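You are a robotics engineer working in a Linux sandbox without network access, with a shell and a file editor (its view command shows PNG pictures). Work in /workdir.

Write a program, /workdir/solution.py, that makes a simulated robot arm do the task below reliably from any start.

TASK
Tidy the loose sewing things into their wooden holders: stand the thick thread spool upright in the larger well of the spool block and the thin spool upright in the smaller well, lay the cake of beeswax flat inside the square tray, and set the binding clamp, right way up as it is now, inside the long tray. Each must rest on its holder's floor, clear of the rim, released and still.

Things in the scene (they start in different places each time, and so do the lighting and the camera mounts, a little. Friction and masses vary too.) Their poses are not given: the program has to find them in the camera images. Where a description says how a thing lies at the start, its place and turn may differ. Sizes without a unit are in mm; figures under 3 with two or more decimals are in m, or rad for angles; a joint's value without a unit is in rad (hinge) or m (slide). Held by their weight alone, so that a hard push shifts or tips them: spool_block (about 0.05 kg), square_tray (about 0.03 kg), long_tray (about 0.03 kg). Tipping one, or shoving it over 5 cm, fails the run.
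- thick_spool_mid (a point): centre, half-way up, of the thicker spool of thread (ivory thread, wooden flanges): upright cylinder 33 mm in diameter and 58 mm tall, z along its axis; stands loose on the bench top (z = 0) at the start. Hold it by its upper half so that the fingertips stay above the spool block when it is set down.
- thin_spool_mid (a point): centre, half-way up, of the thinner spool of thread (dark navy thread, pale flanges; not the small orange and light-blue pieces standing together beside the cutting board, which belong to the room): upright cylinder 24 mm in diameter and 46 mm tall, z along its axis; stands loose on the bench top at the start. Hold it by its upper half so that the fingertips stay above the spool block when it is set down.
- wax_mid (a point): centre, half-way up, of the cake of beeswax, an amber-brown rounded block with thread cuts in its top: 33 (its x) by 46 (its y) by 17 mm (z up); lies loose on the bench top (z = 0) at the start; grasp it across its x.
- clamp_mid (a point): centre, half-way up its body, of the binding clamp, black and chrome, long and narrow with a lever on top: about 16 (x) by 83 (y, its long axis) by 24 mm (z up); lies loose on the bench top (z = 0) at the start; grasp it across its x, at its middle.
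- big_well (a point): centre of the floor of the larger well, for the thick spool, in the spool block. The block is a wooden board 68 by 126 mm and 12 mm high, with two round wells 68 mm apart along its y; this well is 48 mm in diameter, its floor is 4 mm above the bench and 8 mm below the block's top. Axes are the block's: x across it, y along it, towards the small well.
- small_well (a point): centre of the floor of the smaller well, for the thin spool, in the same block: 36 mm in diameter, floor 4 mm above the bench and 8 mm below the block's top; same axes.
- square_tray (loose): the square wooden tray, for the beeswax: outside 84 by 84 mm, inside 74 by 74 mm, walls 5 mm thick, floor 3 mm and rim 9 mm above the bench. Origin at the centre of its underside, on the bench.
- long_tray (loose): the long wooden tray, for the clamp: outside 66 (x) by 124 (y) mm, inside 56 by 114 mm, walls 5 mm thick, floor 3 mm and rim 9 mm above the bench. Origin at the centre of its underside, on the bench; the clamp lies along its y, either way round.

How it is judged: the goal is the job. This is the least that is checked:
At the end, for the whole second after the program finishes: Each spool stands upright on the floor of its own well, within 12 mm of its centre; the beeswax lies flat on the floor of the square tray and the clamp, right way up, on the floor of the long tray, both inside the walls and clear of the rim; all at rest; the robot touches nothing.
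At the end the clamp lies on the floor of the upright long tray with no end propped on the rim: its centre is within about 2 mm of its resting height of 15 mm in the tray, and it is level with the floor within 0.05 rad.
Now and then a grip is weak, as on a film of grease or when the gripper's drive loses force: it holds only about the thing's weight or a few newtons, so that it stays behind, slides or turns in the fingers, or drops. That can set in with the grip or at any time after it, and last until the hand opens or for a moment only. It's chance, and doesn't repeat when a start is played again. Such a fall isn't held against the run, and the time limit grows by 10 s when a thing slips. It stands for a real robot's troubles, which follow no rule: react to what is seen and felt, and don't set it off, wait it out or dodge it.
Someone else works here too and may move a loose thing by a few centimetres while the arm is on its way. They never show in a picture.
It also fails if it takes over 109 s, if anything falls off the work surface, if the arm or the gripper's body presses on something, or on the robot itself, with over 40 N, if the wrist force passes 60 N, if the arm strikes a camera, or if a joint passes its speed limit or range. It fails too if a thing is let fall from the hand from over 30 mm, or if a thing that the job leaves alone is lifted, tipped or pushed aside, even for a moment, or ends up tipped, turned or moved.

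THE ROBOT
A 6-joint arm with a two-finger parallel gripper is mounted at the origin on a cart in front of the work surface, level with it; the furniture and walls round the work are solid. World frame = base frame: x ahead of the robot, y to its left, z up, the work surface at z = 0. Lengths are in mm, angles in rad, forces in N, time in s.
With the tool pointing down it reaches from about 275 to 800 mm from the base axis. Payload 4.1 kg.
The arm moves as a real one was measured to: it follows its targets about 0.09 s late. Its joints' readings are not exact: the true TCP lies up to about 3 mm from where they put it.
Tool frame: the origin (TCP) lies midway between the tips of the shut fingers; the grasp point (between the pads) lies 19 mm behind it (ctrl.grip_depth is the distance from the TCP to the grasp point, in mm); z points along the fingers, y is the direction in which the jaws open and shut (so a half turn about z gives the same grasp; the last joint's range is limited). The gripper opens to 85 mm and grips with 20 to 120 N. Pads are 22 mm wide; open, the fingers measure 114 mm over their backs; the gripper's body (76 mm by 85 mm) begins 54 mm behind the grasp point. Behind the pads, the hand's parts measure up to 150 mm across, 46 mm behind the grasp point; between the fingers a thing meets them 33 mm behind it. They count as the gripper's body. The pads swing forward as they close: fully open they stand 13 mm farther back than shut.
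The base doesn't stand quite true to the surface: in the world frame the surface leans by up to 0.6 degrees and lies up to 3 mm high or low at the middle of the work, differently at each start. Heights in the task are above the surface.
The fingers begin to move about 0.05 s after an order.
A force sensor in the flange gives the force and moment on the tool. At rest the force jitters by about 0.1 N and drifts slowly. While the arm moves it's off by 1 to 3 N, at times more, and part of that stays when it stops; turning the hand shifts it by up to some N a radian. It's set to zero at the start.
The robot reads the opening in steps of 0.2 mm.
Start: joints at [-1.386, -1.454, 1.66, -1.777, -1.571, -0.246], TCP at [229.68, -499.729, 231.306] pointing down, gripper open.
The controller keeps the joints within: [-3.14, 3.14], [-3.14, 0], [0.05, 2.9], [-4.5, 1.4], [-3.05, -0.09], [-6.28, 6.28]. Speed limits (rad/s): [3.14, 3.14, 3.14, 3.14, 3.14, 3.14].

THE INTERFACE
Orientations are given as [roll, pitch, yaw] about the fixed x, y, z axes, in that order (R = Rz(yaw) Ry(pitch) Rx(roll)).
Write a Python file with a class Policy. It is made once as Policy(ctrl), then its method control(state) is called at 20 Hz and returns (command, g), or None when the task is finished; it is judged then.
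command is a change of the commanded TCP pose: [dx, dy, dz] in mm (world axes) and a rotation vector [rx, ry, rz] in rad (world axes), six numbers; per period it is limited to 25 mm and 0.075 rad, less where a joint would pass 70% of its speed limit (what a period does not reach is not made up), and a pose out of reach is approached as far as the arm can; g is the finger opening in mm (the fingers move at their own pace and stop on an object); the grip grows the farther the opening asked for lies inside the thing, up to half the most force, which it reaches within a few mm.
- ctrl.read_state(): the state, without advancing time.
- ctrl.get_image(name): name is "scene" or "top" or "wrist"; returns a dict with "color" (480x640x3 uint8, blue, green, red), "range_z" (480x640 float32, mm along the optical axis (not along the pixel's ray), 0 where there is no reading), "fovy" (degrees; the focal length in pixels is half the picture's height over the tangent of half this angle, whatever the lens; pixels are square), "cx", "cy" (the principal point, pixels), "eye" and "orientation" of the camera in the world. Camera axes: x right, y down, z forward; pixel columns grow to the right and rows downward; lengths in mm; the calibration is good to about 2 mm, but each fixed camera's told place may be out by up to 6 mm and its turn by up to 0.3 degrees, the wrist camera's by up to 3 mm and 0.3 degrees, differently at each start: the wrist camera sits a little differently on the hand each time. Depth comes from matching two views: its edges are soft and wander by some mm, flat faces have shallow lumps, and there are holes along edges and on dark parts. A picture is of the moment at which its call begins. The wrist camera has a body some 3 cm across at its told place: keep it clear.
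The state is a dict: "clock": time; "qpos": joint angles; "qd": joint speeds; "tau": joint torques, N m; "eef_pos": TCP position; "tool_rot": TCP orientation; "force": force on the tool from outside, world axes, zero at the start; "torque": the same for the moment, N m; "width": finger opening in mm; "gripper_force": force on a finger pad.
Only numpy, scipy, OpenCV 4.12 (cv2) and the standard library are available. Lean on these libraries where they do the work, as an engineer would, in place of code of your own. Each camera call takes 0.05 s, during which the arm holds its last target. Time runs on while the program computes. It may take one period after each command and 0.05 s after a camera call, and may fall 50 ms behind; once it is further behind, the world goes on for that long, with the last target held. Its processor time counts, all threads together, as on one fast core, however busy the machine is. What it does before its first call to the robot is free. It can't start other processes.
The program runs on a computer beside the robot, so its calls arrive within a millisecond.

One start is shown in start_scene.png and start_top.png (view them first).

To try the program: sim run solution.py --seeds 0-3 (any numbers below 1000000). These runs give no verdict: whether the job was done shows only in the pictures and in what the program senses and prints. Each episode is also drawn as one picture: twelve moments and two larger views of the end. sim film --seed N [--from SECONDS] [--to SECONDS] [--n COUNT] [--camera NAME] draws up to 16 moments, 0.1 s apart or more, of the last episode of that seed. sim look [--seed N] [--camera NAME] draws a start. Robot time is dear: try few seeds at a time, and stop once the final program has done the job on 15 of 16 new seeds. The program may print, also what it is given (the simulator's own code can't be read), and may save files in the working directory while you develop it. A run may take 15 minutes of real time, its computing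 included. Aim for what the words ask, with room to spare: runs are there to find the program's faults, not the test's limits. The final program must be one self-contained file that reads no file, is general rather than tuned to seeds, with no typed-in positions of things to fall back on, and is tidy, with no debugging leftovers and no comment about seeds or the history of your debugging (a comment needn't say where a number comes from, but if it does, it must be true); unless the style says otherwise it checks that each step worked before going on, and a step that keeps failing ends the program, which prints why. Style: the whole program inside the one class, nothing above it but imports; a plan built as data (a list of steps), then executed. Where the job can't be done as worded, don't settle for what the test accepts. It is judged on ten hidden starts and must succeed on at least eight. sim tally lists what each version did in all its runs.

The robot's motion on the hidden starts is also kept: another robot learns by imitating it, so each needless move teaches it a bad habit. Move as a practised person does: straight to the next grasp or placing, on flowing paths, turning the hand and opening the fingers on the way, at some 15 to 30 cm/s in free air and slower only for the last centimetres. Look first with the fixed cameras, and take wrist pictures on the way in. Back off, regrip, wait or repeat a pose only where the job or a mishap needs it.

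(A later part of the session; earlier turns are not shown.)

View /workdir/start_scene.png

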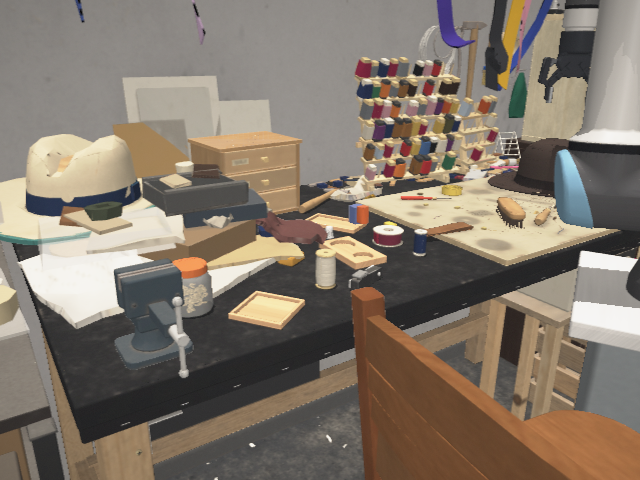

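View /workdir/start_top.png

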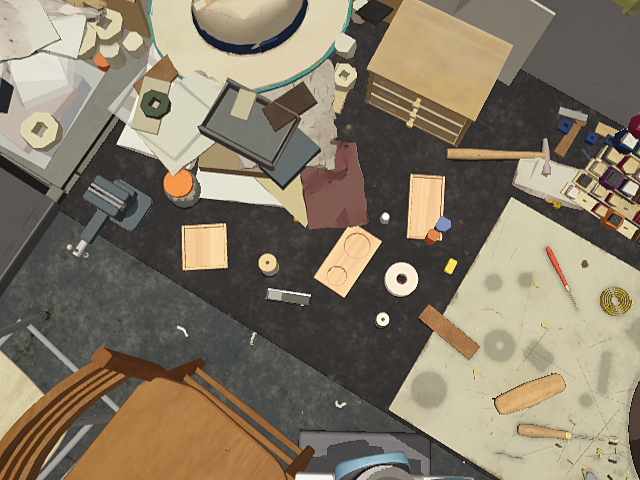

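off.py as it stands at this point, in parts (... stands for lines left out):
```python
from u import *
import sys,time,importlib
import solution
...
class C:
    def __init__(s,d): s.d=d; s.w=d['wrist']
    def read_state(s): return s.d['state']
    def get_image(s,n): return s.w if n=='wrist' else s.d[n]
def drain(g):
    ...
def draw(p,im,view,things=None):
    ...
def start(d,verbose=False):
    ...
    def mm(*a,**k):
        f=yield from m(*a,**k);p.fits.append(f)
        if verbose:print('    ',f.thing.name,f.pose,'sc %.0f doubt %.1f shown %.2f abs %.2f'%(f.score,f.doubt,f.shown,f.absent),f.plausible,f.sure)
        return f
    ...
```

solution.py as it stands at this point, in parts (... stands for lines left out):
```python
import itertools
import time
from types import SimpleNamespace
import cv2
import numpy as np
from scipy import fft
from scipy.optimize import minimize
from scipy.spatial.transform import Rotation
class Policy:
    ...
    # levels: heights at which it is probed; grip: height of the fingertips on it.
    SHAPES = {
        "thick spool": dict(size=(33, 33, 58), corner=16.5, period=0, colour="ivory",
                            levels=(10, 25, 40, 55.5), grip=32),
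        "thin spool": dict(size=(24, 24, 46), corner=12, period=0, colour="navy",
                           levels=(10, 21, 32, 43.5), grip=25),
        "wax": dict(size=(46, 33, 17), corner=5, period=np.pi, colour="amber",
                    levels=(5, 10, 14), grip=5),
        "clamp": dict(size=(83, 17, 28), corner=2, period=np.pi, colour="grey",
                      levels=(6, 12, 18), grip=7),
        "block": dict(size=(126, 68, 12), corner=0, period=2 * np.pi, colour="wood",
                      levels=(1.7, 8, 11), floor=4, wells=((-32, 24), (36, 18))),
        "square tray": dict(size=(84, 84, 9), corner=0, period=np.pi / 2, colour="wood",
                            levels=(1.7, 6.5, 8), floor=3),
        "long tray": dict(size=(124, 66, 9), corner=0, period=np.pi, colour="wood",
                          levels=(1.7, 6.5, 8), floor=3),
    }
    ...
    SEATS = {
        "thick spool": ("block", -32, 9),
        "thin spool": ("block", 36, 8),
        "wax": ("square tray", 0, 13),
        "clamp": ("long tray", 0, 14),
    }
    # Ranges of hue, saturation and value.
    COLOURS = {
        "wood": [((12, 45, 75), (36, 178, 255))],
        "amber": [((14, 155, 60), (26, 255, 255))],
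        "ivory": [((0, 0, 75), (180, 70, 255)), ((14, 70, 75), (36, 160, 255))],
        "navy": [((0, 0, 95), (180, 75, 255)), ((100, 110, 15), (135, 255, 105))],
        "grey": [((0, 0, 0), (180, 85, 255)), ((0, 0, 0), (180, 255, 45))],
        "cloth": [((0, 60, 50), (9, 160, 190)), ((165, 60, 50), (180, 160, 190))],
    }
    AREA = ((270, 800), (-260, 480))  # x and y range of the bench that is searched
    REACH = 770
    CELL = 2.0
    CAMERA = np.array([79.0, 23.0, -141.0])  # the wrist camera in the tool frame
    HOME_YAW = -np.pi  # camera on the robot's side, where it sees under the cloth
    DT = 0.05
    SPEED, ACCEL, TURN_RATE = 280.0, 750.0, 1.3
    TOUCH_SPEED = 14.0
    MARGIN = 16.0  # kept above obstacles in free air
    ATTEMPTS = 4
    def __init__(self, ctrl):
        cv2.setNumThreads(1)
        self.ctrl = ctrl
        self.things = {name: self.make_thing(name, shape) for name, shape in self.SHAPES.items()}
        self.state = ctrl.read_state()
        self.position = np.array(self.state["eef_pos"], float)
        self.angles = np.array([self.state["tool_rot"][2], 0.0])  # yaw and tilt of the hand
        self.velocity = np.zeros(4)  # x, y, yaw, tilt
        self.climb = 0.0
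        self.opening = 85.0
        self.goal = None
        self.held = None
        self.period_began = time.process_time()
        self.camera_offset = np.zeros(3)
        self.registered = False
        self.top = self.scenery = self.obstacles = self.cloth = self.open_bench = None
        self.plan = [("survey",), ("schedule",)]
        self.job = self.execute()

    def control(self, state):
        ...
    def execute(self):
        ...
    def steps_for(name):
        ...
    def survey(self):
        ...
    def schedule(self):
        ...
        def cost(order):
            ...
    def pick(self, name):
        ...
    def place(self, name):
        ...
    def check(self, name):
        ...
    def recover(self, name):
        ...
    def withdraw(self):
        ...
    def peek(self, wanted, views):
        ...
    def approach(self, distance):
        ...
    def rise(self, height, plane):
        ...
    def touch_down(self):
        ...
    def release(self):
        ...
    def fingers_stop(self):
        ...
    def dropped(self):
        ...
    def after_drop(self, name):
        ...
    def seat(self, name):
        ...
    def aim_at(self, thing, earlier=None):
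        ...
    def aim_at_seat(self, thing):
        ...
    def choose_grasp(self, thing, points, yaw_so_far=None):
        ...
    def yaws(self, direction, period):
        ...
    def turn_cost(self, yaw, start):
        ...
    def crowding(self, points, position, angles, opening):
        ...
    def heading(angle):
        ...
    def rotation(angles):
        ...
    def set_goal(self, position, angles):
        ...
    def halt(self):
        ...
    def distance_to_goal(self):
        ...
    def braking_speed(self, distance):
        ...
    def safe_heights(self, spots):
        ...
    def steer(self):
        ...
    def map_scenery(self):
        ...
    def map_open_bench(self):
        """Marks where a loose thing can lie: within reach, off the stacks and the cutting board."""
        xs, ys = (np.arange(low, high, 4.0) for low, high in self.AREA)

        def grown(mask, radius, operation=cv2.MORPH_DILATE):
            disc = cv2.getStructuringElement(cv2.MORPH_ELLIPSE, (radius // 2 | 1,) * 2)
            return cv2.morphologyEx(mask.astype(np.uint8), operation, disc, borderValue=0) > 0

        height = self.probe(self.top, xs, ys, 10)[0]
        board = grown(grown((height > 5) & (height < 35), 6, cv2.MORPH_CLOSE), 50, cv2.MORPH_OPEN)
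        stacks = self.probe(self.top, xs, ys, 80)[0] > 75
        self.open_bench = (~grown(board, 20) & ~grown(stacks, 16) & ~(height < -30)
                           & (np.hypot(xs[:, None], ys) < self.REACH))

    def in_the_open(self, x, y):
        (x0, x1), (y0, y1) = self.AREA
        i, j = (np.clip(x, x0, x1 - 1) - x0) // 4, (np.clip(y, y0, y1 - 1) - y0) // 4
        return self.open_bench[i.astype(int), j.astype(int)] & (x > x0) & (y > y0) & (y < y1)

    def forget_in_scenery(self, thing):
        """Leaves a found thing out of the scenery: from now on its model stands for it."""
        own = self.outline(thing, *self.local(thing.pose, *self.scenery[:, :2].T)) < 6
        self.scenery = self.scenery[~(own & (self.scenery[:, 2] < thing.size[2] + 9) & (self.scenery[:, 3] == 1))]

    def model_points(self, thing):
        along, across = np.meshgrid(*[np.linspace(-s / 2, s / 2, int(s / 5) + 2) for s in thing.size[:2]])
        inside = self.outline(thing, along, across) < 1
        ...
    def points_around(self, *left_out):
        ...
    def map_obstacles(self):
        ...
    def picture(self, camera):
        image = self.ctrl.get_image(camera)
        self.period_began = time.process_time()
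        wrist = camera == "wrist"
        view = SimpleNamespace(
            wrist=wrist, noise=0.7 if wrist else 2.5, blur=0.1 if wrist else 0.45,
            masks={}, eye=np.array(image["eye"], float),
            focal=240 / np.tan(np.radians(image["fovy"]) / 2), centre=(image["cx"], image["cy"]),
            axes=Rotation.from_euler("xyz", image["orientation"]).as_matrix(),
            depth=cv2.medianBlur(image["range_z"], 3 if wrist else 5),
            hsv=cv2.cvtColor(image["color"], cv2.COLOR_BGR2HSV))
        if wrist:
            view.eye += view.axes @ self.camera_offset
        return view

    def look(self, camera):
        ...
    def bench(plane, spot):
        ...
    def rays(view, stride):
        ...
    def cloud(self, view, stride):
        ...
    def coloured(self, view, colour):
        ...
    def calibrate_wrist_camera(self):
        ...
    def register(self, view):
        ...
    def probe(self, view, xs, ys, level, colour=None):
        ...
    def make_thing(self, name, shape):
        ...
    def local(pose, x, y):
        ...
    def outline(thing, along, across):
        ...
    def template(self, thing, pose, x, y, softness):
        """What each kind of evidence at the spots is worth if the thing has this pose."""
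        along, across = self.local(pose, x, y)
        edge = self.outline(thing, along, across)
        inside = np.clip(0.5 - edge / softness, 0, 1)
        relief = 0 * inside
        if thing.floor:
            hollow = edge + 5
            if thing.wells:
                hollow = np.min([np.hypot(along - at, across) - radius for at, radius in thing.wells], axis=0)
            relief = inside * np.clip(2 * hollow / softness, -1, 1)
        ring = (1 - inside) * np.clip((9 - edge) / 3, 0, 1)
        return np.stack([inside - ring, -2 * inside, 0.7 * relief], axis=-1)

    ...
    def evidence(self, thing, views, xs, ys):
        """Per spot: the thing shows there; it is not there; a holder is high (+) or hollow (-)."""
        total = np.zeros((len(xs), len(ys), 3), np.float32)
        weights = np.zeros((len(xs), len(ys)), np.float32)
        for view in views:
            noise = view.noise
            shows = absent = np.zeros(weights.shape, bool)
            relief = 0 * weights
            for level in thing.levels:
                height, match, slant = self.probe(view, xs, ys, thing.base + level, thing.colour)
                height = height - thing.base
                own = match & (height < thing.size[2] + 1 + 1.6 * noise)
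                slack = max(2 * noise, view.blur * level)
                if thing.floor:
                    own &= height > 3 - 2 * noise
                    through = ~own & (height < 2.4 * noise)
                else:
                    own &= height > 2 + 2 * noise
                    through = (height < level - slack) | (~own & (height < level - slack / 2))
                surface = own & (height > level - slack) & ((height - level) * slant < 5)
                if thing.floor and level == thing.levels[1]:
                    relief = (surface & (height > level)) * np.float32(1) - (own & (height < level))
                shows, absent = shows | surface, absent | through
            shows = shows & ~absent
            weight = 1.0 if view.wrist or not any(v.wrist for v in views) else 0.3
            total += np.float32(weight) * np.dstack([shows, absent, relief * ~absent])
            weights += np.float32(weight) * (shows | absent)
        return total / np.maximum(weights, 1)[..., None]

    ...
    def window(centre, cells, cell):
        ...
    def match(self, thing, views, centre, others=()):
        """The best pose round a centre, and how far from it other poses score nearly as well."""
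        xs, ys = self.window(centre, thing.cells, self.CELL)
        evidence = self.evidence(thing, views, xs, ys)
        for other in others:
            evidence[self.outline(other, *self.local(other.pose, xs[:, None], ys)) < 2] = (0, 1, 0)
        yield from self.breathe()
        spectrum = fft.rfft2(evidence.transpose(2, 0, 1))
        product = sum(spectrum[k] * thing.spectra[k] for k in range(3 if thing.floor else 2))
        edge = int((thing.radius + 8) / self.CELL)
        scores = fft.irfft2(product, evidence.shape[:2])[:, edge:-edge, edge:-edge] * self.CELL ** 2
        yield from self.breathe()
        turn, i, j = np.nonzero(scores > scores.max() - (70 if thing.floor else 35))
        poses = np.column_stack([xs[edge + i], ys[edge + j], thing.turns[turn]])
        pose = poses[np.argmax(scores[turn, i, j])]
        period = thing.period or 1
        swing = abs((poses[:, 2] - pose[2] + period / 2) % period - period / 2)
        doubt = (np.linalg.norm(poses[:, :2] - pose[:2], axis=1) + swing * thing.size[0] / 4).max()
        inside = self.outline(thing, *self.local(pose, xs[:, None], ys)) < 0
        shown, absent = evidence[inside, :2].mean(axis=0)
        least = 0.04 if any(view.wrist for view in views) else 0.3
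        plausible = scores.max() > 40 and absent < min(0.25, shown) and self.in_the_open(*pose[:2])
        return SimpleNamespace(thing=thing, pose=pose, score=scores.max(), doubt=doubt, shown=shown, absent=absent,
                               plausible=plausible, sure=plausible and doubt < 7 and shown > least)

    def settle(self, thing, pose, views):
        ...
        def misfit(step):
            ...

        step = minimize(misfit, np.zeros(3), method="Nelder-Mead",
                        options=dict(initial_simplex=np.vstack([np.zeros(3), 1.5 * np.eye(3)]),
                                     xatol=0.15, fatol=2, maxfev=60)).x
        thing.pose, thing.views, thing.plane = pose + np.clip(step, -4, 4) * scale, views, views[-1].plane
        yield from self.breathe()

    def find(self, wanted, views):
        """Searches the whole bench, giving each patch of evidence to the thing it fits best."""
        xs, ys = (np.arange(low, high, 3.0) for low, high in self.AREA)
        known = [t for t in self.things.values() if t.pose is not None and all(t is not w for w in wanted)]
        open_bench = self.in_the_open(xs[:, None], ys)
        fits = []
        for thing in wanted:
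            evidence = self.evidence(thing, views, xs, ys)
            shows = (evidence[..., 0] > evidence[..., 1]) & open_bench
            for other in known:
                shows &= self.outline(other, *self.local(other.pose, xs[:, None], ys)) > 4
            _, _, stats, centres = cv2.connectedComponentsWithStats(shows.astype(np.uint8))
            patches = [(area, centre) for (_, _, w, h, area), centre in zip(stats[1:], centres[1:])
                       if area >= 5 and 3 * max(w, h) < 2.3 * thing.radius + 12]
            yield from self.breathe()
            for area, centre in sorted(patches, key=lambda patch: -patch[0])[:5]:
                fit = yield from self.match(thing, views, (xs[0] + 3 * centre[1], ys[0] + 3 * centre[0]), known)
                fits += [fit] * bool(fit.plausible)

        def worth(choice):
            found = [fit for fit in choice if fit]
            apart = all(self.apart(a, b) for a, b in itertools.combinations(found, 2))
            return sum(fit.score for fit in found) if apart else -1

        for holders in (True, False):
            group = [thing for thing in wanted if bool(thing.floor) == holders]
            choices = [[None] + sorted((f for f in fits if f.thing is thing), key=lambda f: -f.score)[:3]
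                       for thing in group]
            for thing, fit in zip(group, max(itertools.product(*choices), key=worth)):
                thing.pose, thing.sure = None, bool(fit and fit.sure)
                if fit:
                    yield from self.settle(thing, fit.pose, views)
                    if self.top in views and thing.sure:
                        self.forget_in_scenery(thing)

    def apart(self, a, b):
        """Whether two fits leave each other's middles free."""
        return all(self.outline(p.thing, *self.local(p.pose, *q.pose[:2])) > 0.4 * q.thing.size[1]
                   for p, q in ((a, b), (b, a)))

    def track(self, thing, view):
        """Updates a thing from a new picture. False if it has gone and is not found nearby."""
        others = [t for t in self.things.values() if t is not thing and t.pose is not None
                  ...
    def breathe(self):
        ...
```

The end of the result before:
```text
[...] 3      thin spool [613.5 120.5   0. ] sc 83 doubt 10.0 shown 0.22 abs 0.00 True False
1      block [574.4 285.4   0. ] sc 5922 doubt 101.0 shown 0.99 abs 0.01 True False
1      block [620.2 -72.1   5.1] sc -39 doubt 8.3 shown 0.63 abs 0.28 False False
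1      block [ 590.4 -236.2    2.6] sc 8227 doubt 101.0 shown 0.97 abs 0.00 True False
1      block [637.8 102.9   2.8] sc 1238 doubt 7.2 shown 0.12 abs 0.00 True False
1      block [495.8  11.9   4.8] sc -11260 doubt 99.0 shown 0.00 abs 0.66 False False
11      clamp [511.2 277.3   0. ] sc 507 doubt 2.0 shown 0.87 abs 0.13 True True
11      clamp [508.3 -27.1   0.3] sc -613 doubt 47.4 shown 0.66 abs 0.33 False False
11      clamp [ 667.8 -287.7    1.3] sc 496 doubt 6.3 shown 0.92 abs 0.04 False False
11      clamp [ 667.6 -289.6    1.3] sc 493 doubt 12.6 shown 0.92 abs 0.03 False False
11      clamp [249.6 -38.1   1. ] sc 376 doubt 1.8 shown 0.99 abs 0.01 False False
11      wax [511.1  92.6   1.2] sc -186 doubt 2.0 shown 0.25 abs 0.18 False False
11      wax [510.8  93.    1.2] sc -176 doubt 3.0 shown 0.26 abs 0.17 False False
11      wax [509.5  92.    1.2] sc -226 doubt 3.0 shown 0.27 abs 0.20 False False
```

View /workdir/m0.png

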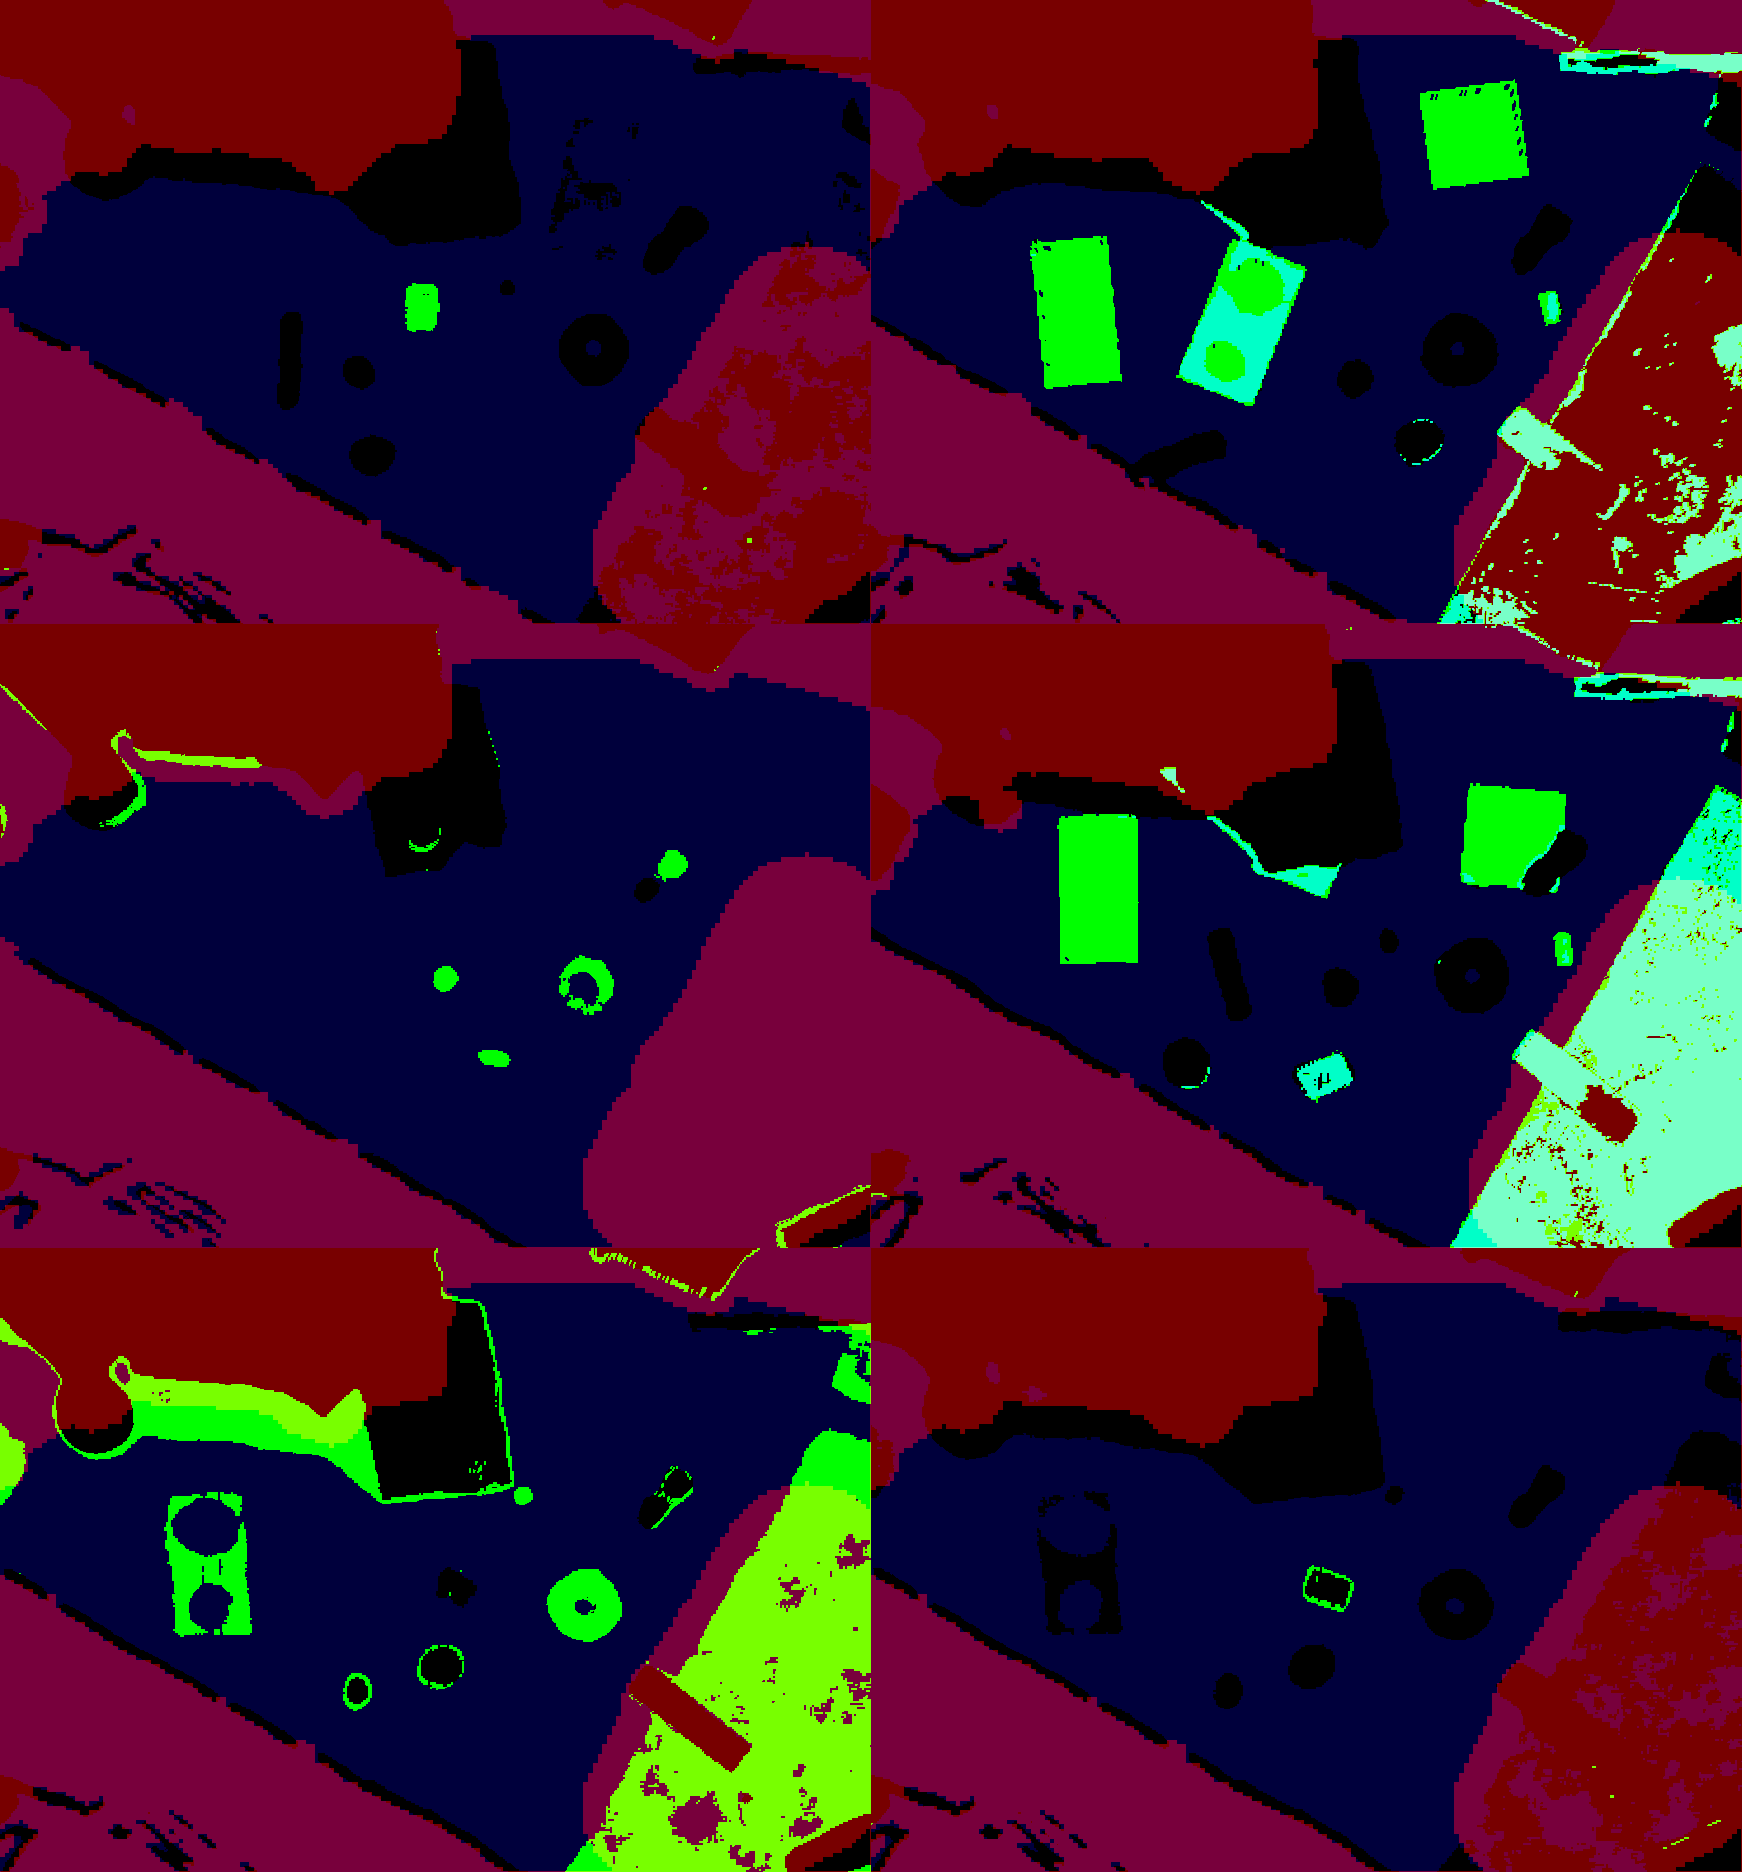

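```bash
cd /workdir; cat > ed.py <<'E'
s=open('solution.py').read()
def rep(a,b):
    global s
    assert s.count(a)==1,(s.count(a),a); s=s.replace(a,b)
def between(a,b,new):
    global s
    i=s.index(a);j=s.index(b,i);s=s[:i]+new+s[j:]
def save(): open('solution.py','w').write(s)
E
python3 - <<'E'
from ed import *
rep('levels=(5, 10, 14)','levels=(5, 9, 13)')
rep('((14, 155, 60), (26, 255, 255))','((14, 138, 60), (26, 255, 255))')
rep('"navy": [((0, 0, 95), (180, 75, 255)), ((100, 110, 15), (135, 255, 105))],','"navy": [((0, 0, 95), (180, 32, 255)), ((0, 0, 95), (60, 75, 255)), ((100, 110, 15), (135, 255, 105))],')
rep('own &= height > 2 + 2 * noise','own &= height > (2 + 2 * noise if thing.colour == "grey" else 3.4)')
rep('blur=0.1 if wrist else 0.45','blur=0.1 if wrist else 0.5')
rep('ring = (1 - inside) * np.clip((9 - edge) / 3, 0, 1)','ring = (1 - inside) * np.interp(edge, (2, 5, 7, 9), (1, 3, 3, 0))')
rep('least = 0.04 if any(view.wrist for view in views) else 0.3','least = 0.04 if any(view.wrist for view in views) else 0.3 if thing.floor else 0.5')
rep('self.in_the_open(*pose[:2])','self.may_lie_at(thing, *pose[:2])')
between('        height = self.probe(self.top, xs, ys, 10)[0]','    def forget_in','''        height = self.probe(self.top, xs, ys, 10)[0]
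        low = grown((height > 5) & (height < 35), 6, cv2.MORPH_CLOSE)
        board = grown(low & grown(grown(low, 50, cv2.MORPH_OPEN), 70), 12)
        self.open_bench = ~board & ~(height < -30) & (np.hypot(xs[:, None], ys) < self.REACH)
        self.stacks = grown(self.probe(self.top, xs, ys, 80)[0] > 75, 12)

    def may_lie_at(self, thing, x, y):
        """Flat holders may reach under the stacks; items do not."""
        (x0, x1), (y0, y1) = self.AREA
        spot = (np.clip(x, x0, x1 - 1) - x0).astype(int) // 4, (np.clip(y, y0, y1 - 1) - y0).astype(int) // 4
        free = self.open_bench[spot] & (x > x0) & (y > y0) & (y < y1)
        return free if thing.floor else free & ~self.stacks[spot]

''')
rep('self.open_bench = None','self.open_bench = self.stacks = None')
rep("within reach, off the stacks and the cutting board","within reach, on the bench, off the cutting board")
between('    def find(','    def apart(','''    def find(self, wanted, views):
        """Searches the whole bench: first for the holders, then for the items."""
        for thing in wanted:
            thing.pose, thing.sure = None, False
        for group in ([t for t in wanted if t.floor], [t for t in wanted if not t.floor]):
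            choices = []
            for thing in group:
                choices.append([None] + (yield from self.candidates(thing, views)))
            for fit in filter(None, max(itertools.product(*choices), key=self.worth)):
                yield from self.settle(fit.thing, fit.pose, views)
                fit.thing.sure = fit.sure
                if fit.sure and any(view is self.top for view in views):
                    self.forget_in_scenery(fit.thing)

    def candidates(self, thing, views):
        """The best fits to the patches that look like the thing and belong to nothing known."""
        xs, ys = (np.arange(low, high, 3.0) for low, high in self.AREA)
        known = [other for other in self.things.values() if other.sure]
        evidence = self.evidence(thing, views, xs, ys)
        shows = (evidence[..., 0] > evidence[..., 1]) & self.may_lie_at(thing, xs[:, None], ys)
        i, j = np.nonzero(shows)
        for other in known:
            shows[i, j] &= self.outline(other, *self.local(other.pose, xs[i], ys[j])) > 4
        _, _, stats, centres = cv2.connectedComponentsWithStats(shows.astype(np.uint8))
        yield from self.breathe()
        fits = []
        for patch in 1 + np.argsort(-stats[1:, cv2.CC_STAT_AREA])[:7]:
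            if stats[patch, cv2.CC_STAT_AREA] >= (8 if thing.floor else 4):
                centre = xs[0] + 3 * centres[patch, 1], ys[0] + 3 * centres[patch, 0]
                fits.append((yield from self.match(thing, views, centre, known)))
        return sorted((fit for fit in fits if fit.plausible), key=lambda fit: -fit.score)[:4]

    def worth(self, choice):
        fits = list(filter(None, choice))
        apart = all(self.apart(a, b) for a, b in itertools.combinations(fits, 2))
        return sum(fit.score for fit in fits) if apart else -1

''')
save()
E
OPENBLAS_NUM_THREADS=1 python3 off.py
cat > b.py <<'E'
from off import *
T=[]
for k in range(10,16):
    d=load(k);c,p=start(d,False);want=[t for t in p.things.values() if not t.sure];views=[p.top];e0=p.top.eye.copy()
    print(k,[t.name for t in want])
    for i in (1,2,3):
        c.w=d['w'][i];t0=time.process_time();views=views+[p.look('wrist')];p.fits=[];drain(p.find(want,views))
        print('  t %.2f reg'%(time.process_time()-t0),p.top.eye-e0,[(t.name,t.pose,t.sure) for t in want])
        for f in p.fits:
            if f.plausible:print('       ',f.thing.name,f.pose,'sc %.0f doubt %.1f shown %.2f abs %.2f'%(f.score,f.doubt,f.shown,f.absent),f.sure)
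        if i!=2:T.append(draw(p,c.w,views[-1])[150:700,100:1060])
    old={n:t.pose.copy() for n,t in p.things.items() if t.pose is not None}
    for i in (4,6):
      c.w=d['w'][i];t0=time.process_time();v=p.look('wrist');t1=time.process_time()
      print('  look %.3f'%(t1-t0),[(n,bool(drain(p.track(p.things[n],v))),((p.things[n].pose-old[n])*[1,1,57]).round(1).tolist()) for n in old],'%.3f'%(time.process_time()-t1))
cv2.imwrite('m1.png',np.vstack([np.hstack(T[i:i+2]) for i in (2,4,6)]))
cv2.imwrite('m2.png',np.vstack([np.hstack(T[i:i+2]) for i in (8,10)]))
E
OPENBLAS_NUM_THREADS=1 python3 b.py
```

View /workdir/m0.png

View /workdir/m1.png

```text
0 0.44 40 [-0.7 -2.4 -0.8] [660.6  95.7] []
1 0.39 43 [ 0.  -0.5 -0.2] [654.3  91.6] [('block', True)]
2 0.43 41 [-0.2 -2.8 -0.9] [662.4  94.9] []
3 0.43 41 [ 2.1 -1.9 -0.6] [654.9  99.1] []
4 0.37 43 [ 0.3 -0.5 -0.2] [648.8  97. ] [('square tray', True)]
5 0.41 43 [-0.7  1.4  0.5] [654.3  94. ] [('long tray', True)]
6 0.40 41 [-0.8 -0.7 -0.2] [651.8  92.3] [('block', True)]
7 0.35 39 [ 1.  -0.8 -0.2] [654.4  96.5] [('wax', False), ('square tray', True)]
8 0.41 42 [ 1.1 -1.4 -0.5] [653.6  92.9] [('square tray', True)]
9 0.44 41 [-0.9 -0.8 -0.3] [662.3  99.1] []
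10 0.42 41 [ 2.1 -1.9 -0.6] [654.9  99.1] []
11 0.46 41 [2.4 1.3 0.4] [648.9 101.4] [('clamp', True)]
12 0.43 43 [-0.   1.9  0.6] [653.5  94.1] [('block', True)]
13 0.38 43 [ 1.4 -2.5 -0.8] [649.3  89.6] [('square tray', False)]
14 0.43 42 [-0.5 -2.  -0.7] [659.   99.2] [('long tray', True)]
15 0.32 33 [1.4 0.5 0.2] [652.9 103.5] [('wax', False)]
10 []
  t 0.01 reg [ 8.2 -2.8  0. ] []
  t 0.00 reg [ 8.2 -2.8  0. ] []
  t 0.00 reg [ 8.2 -2.8  0. ] []
  look 0.004 [('thick spool', True, [-2.7, -2.8, 0.0]), ('thin spool', True, [-1.1, -3.8, 0.0]), ('wax', True, [-5.5, -5.5, -177.7]), ('clamp', True, [-1.7, -6.8, 2.0]), ('block', True, [-3.4, -3.7, -0.2]), ('square tray', True, [-2.3, -3.6, 0.3]), ('long tray', True, [-5.3, -3.7, -0.1])] 0.124
  look 0.004 [('thick spool', True, [-2.4, -2.7, 0.0]), ('thin spool', True, [-0.2, -3.6, 0.0]), ('wax', True, [-2.9, -3.9, 0.8]), ('clamp', True, [-1.3, -6.3, 1.0]), ('block', True, [-2.4, -4.1, -0.1]), ('square tray', True, [-2.0, -3.3, 0.4]), ('long tray', True, [-4.1, -3.4, 0.0])] 0.121
11 ['clamp']
  t 0.06 reg [ 9.2 -5.   0. ] [('clamp', None, False)]
  t 0.07 reg [ 9.2 -5.   0. ] [('clamp', array([622.7, 113.3,   1.9]), np.True_)]
        clamp [625.8 109.3   1.9] sc 93 doubt 6.3 shown 0.22 abs 0.01 True
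  t 0.08 reg [ 9.2 -5.   0. ] [('clamp', array([623.3, 114.6,   1.9]), np.True_)]
        clamp [624.5 111.6   1.9] sc 243 doubt 6.3 shown 0.35 abs 0.02 True
  look 0.004 [('thick spool', True, [-35.2, -19.5, 0.0]), ('thin spool', True, [-4.0, -2.7, 0.0]), ('wax', True, [-3.4, -3.7, 0.1]), ('clamp', True, [0.0, 0.0, 0.0]), ('block', True, [-3.8, -2.2, 0.4]), ('square tray', True, [-4.2, -3.0, 0.4]), ('long tray', True, [-2.0, -1.9, 0.3])] 0.124
  look 0.004 [('thick spool', True, [-33.9, -19.1, 0.0]), ('thin spool', True, [-2.7, -2.9, 0.0]), ('wax', True, [-2.2, -2.5, 4.1]), ('clamp', True, [0.4, -0.9, -1.1]), ('block', True, [-2.9, -2.8, 0.3]), ('square tray', True, [-3.2, -2.7, 0.3]), ('long tray', True, [-2.0, -1.9, 0.3])] 0.127
12 ['block']
  t 0.11 reg [4.5 3.  0. ] [('block', array([685.4,  85.4,   0. ]), np.False_)]
        block [685.3  85.2   0. ] sc 1106 doubt 103.0 shown 0.16 abs 0.01 False
        block [674.4 112.8   1.6] sc 913 doubt 105.0 shown 0.13 abs 0.00 False
  t 0.13 reg [4.5 3.  0. ] [('block', array([684.7,  85.6,   3.2]), np.False_)]
        block [685.1  85.7   3.1] sc 1120 doubt 101.0 shown 0.16 abs 0.01 False
        block [684.3  84.4   0.1] sc 1107 doubt 101.0 shown 0.18 abs 0.02 False
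        block [679.  113.4   1.6] sc 784 doubt 105.3 shown 0.13 abs 0.01 False
  t 0.12 reg [4.5 3.  0. ] [('block', array([684.8,  85.8,   3.2]), np.False_)]
        block [685.1  85.7   3.1] sc 1544 doubt 101.0 shown 0.22 abs 0.01 False
        block [683.7  85.    0. ] sc 1531 doubt 101.0 shown 0.23 abs 0.01 False
  look 0.004 [('thick spool', True, [14.7, -0.3, 0.0]), ('thin spool', True, [-3.8, -4.4, 0.0]), ('wax', True, [-3.4, -2.2, -1.7]), ('clamp', True, [-1.9, -3.8, 3.7]), ('block', True, [0.0, 0.0, 0.0]), ('square tray', True, [-4.0, -3.0, 0.1]), ('long tray', True, [-4.9, -3.1, 0.5])] 0.120
  look 0.004 [('thick spool', True, [15.1, -0.9, 0.0]), ('thin spool', True, [-2.4, -4.3, 0.0]), ('wax', True, [-3.4, -2.2, -1.7]), ('clamp', True, [-3.8, -1.2, 1.9]), ('block', True, [0.0, 0.0, 0.0]), ('square tray', True, [-3.6, -2.8, 0.9]), ('long tray', True, [-4.9, -2.8, 0.5])] 0.121
13 ['square tray']
  t 0.05 reg [ 6.5 11.1  0. ] [('square tray', array([710.8, 109.4,   0.1]), np.True_)]
        square tray [710.9 108.5   0.1] sc 210 doubt 4.7 shown 0.06 abs 0.01 True
  t 0.05 reg [ 6.5 11.1  0. ] [('square tray', array([710.8, 109.3,   0.1]), np.True_)]
        square tray [710.5 108.7   0.1] sc 241 doubt 2.0 shown 0.06 abs 0.01 True
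  t 0.07 reg [ 6.5 11.1  0. ] [('square tray', array([710.8, 109.3,   0.1]), np.True_)]
        square tray [710.5 108.7   0.1] sc 241 doubt 2.0 shown 0.06 abs 0.01 True
  look 0.004 [('thick spool', True, [-1.6, -5.3, 0.0]), ('thin spool', True, [-2.3, -5.1, 0.0]), ('wax', True, [-3.0, -4.3, -0.5]), ('clamp', True, [-0.2, -3.1, 0.3]), ('block', True, [-3.9, -3.4, 1.3]), ('square tray', True, [0.0, 0.0, 0.0]), ('long tray', True, [-2.7, -3.6, 0.2])] 0.122
  look 0.004 [('thick spool', True, [-1.2, -5.0, 0.0]), ('thin spool', True, [-1.7, -5.2, 0.0]), ('wax', True, [-1.8, -3.2, -0.8]), ('clamp', True, [0.7, -1.5, 1.1]), ('block', True, [-2.9, -3.9, 1.0]), ('square tray', True, [0.0, 0.0, 0.0]), ('long tray', True, [-1.8, -3.3, 0.3])] 0.129
14 ['long tray']
  t 0.13 reg [ 0.9 -1.6  0. ] [('long tray', array([648. ,  90.2,   3. ]), np.True_)]
        long tray [648.1  90.3   3. ] sc 2854 doubt 0.0 shown 0.28 abs 0.01 True
        long tray [648.5  90.7   3. ] sc 2782 doubt 0.0 shown 0.27 abs 0.01 True
        long tray [680.6 115.2   1.5] sc 1109 doubt 6.7 shown 0.11 abs 0.00 True
  t 0.13 reg [ 0.9 -1.6  0. ] [('long tray', array([647.9,  90.4,   3. ]), np.True_)]
        long tray [648.6  90.    3. ] sc 3774 doubt 2.7 shown 0.34 abs 0.01 True
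        long tray [648.8  90.6   3. ] sc 3709 doubt 4.7 shown 0.34 abs 0.01 True
        long tray [643.6 106.9   0.3] sc 1201 doubt 74.8 shown 0.23 abs 0.06 False
  t 0.13 reg [ 0.9 -1.6  0. ] [('long tray', array([648.1,  90.4,   3. ]), np.True_)]
        long tray [647.7  89.5   3. ] sc 5778 doubt 0.0 shown 0.49 abs 0.02 True
        long tray [648.8  90.6   3.1] sc 5682 doubt 4.7 shown 0.47 abs 0.01 True
  look 0.004 [('thick spool', True, [2.9, -35.6, 0.0]), ('thin spool', True, [-3.2, -2.9, 0.0]), ('wax', True, [-3.4, -1.4, -2.1]), ('clamp', True, [-0.2, -2.9, -2.3]), ('block', True, [-3.5, -1.6, -0.1]), ('square tray', True, [-3.0, -2.0, 0.0]), ('long tray', True, [-0.2, 0.1, -0.0])] 0.138
  look 0.004 [('thick spool', True, [3.1, -35.3, 0.0]), ('thin spool', True, [-3.1, -2.4, 0.0]), ('wax', True, [-2.9, -0.0, -2.7]), ('clamp', True, [-0.3, -2.2, -3.8]), ('block', True, [-3.0, -1.9, -0.3]), ('square tray', True, [-3.0, -2.0, 0.0]), ('long tray', True, [-0.4, 0.3, 0.1])] 0.119
15 ['wax']
  t 0.03 reg [ 3.3 -3.6  0. ] [('wax', None, False)]
  t 0.03 reg [ 3.3 -3.6  0. ] [('wax', array([630.2, 105.8,   1. ]), np.True_)]
        wax [630.  105.7   1. ] sc 113 doubt 1.0 shown 0.13 abs 0.01 True
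  t 0.03 reg [ 3.3 -3.6  0. ] [('wax', array([630.8, 107.3,   1. ]), np.True_)]
        wax [631.4 108.1   1. ] sc 269 doubt 3.8 shown 0.26 abs 0.01 True
  look 0.004 [('thick spool', True, [-2.1, -4.8, 0.0]), ('thin spool', True, [-1.2, -3.0, 0.0]), ('wax', True, [0.0, 0.0, 0.0]), ('clamp', True, [-2.4, -6.1, -0.4]), ('block', True, [-3.6, -2.5, 0.5]), ('square tray', True, [-2.6, -1.2, 0.2]), ('long tray', True, [-3.3, -2.6, -0.0])] 0.141
  look 0.004 [('thick spool', True, [-2.1, -4.8, 0.0]), ('thin spool', True, [-1.0, -2.6, 0.0]), ('wax', True, [0.0, 0.0, 0.0]), ('clamp', True, [-1.5, -5.9, 0.2]), ('block', True, [-2.6, -2.9, 0.4]), ('square tray', True, [-2.5, -1.1, 0.4]), ('long tray', True, [-2.5, -2.3, -0.0])] 0.120
```

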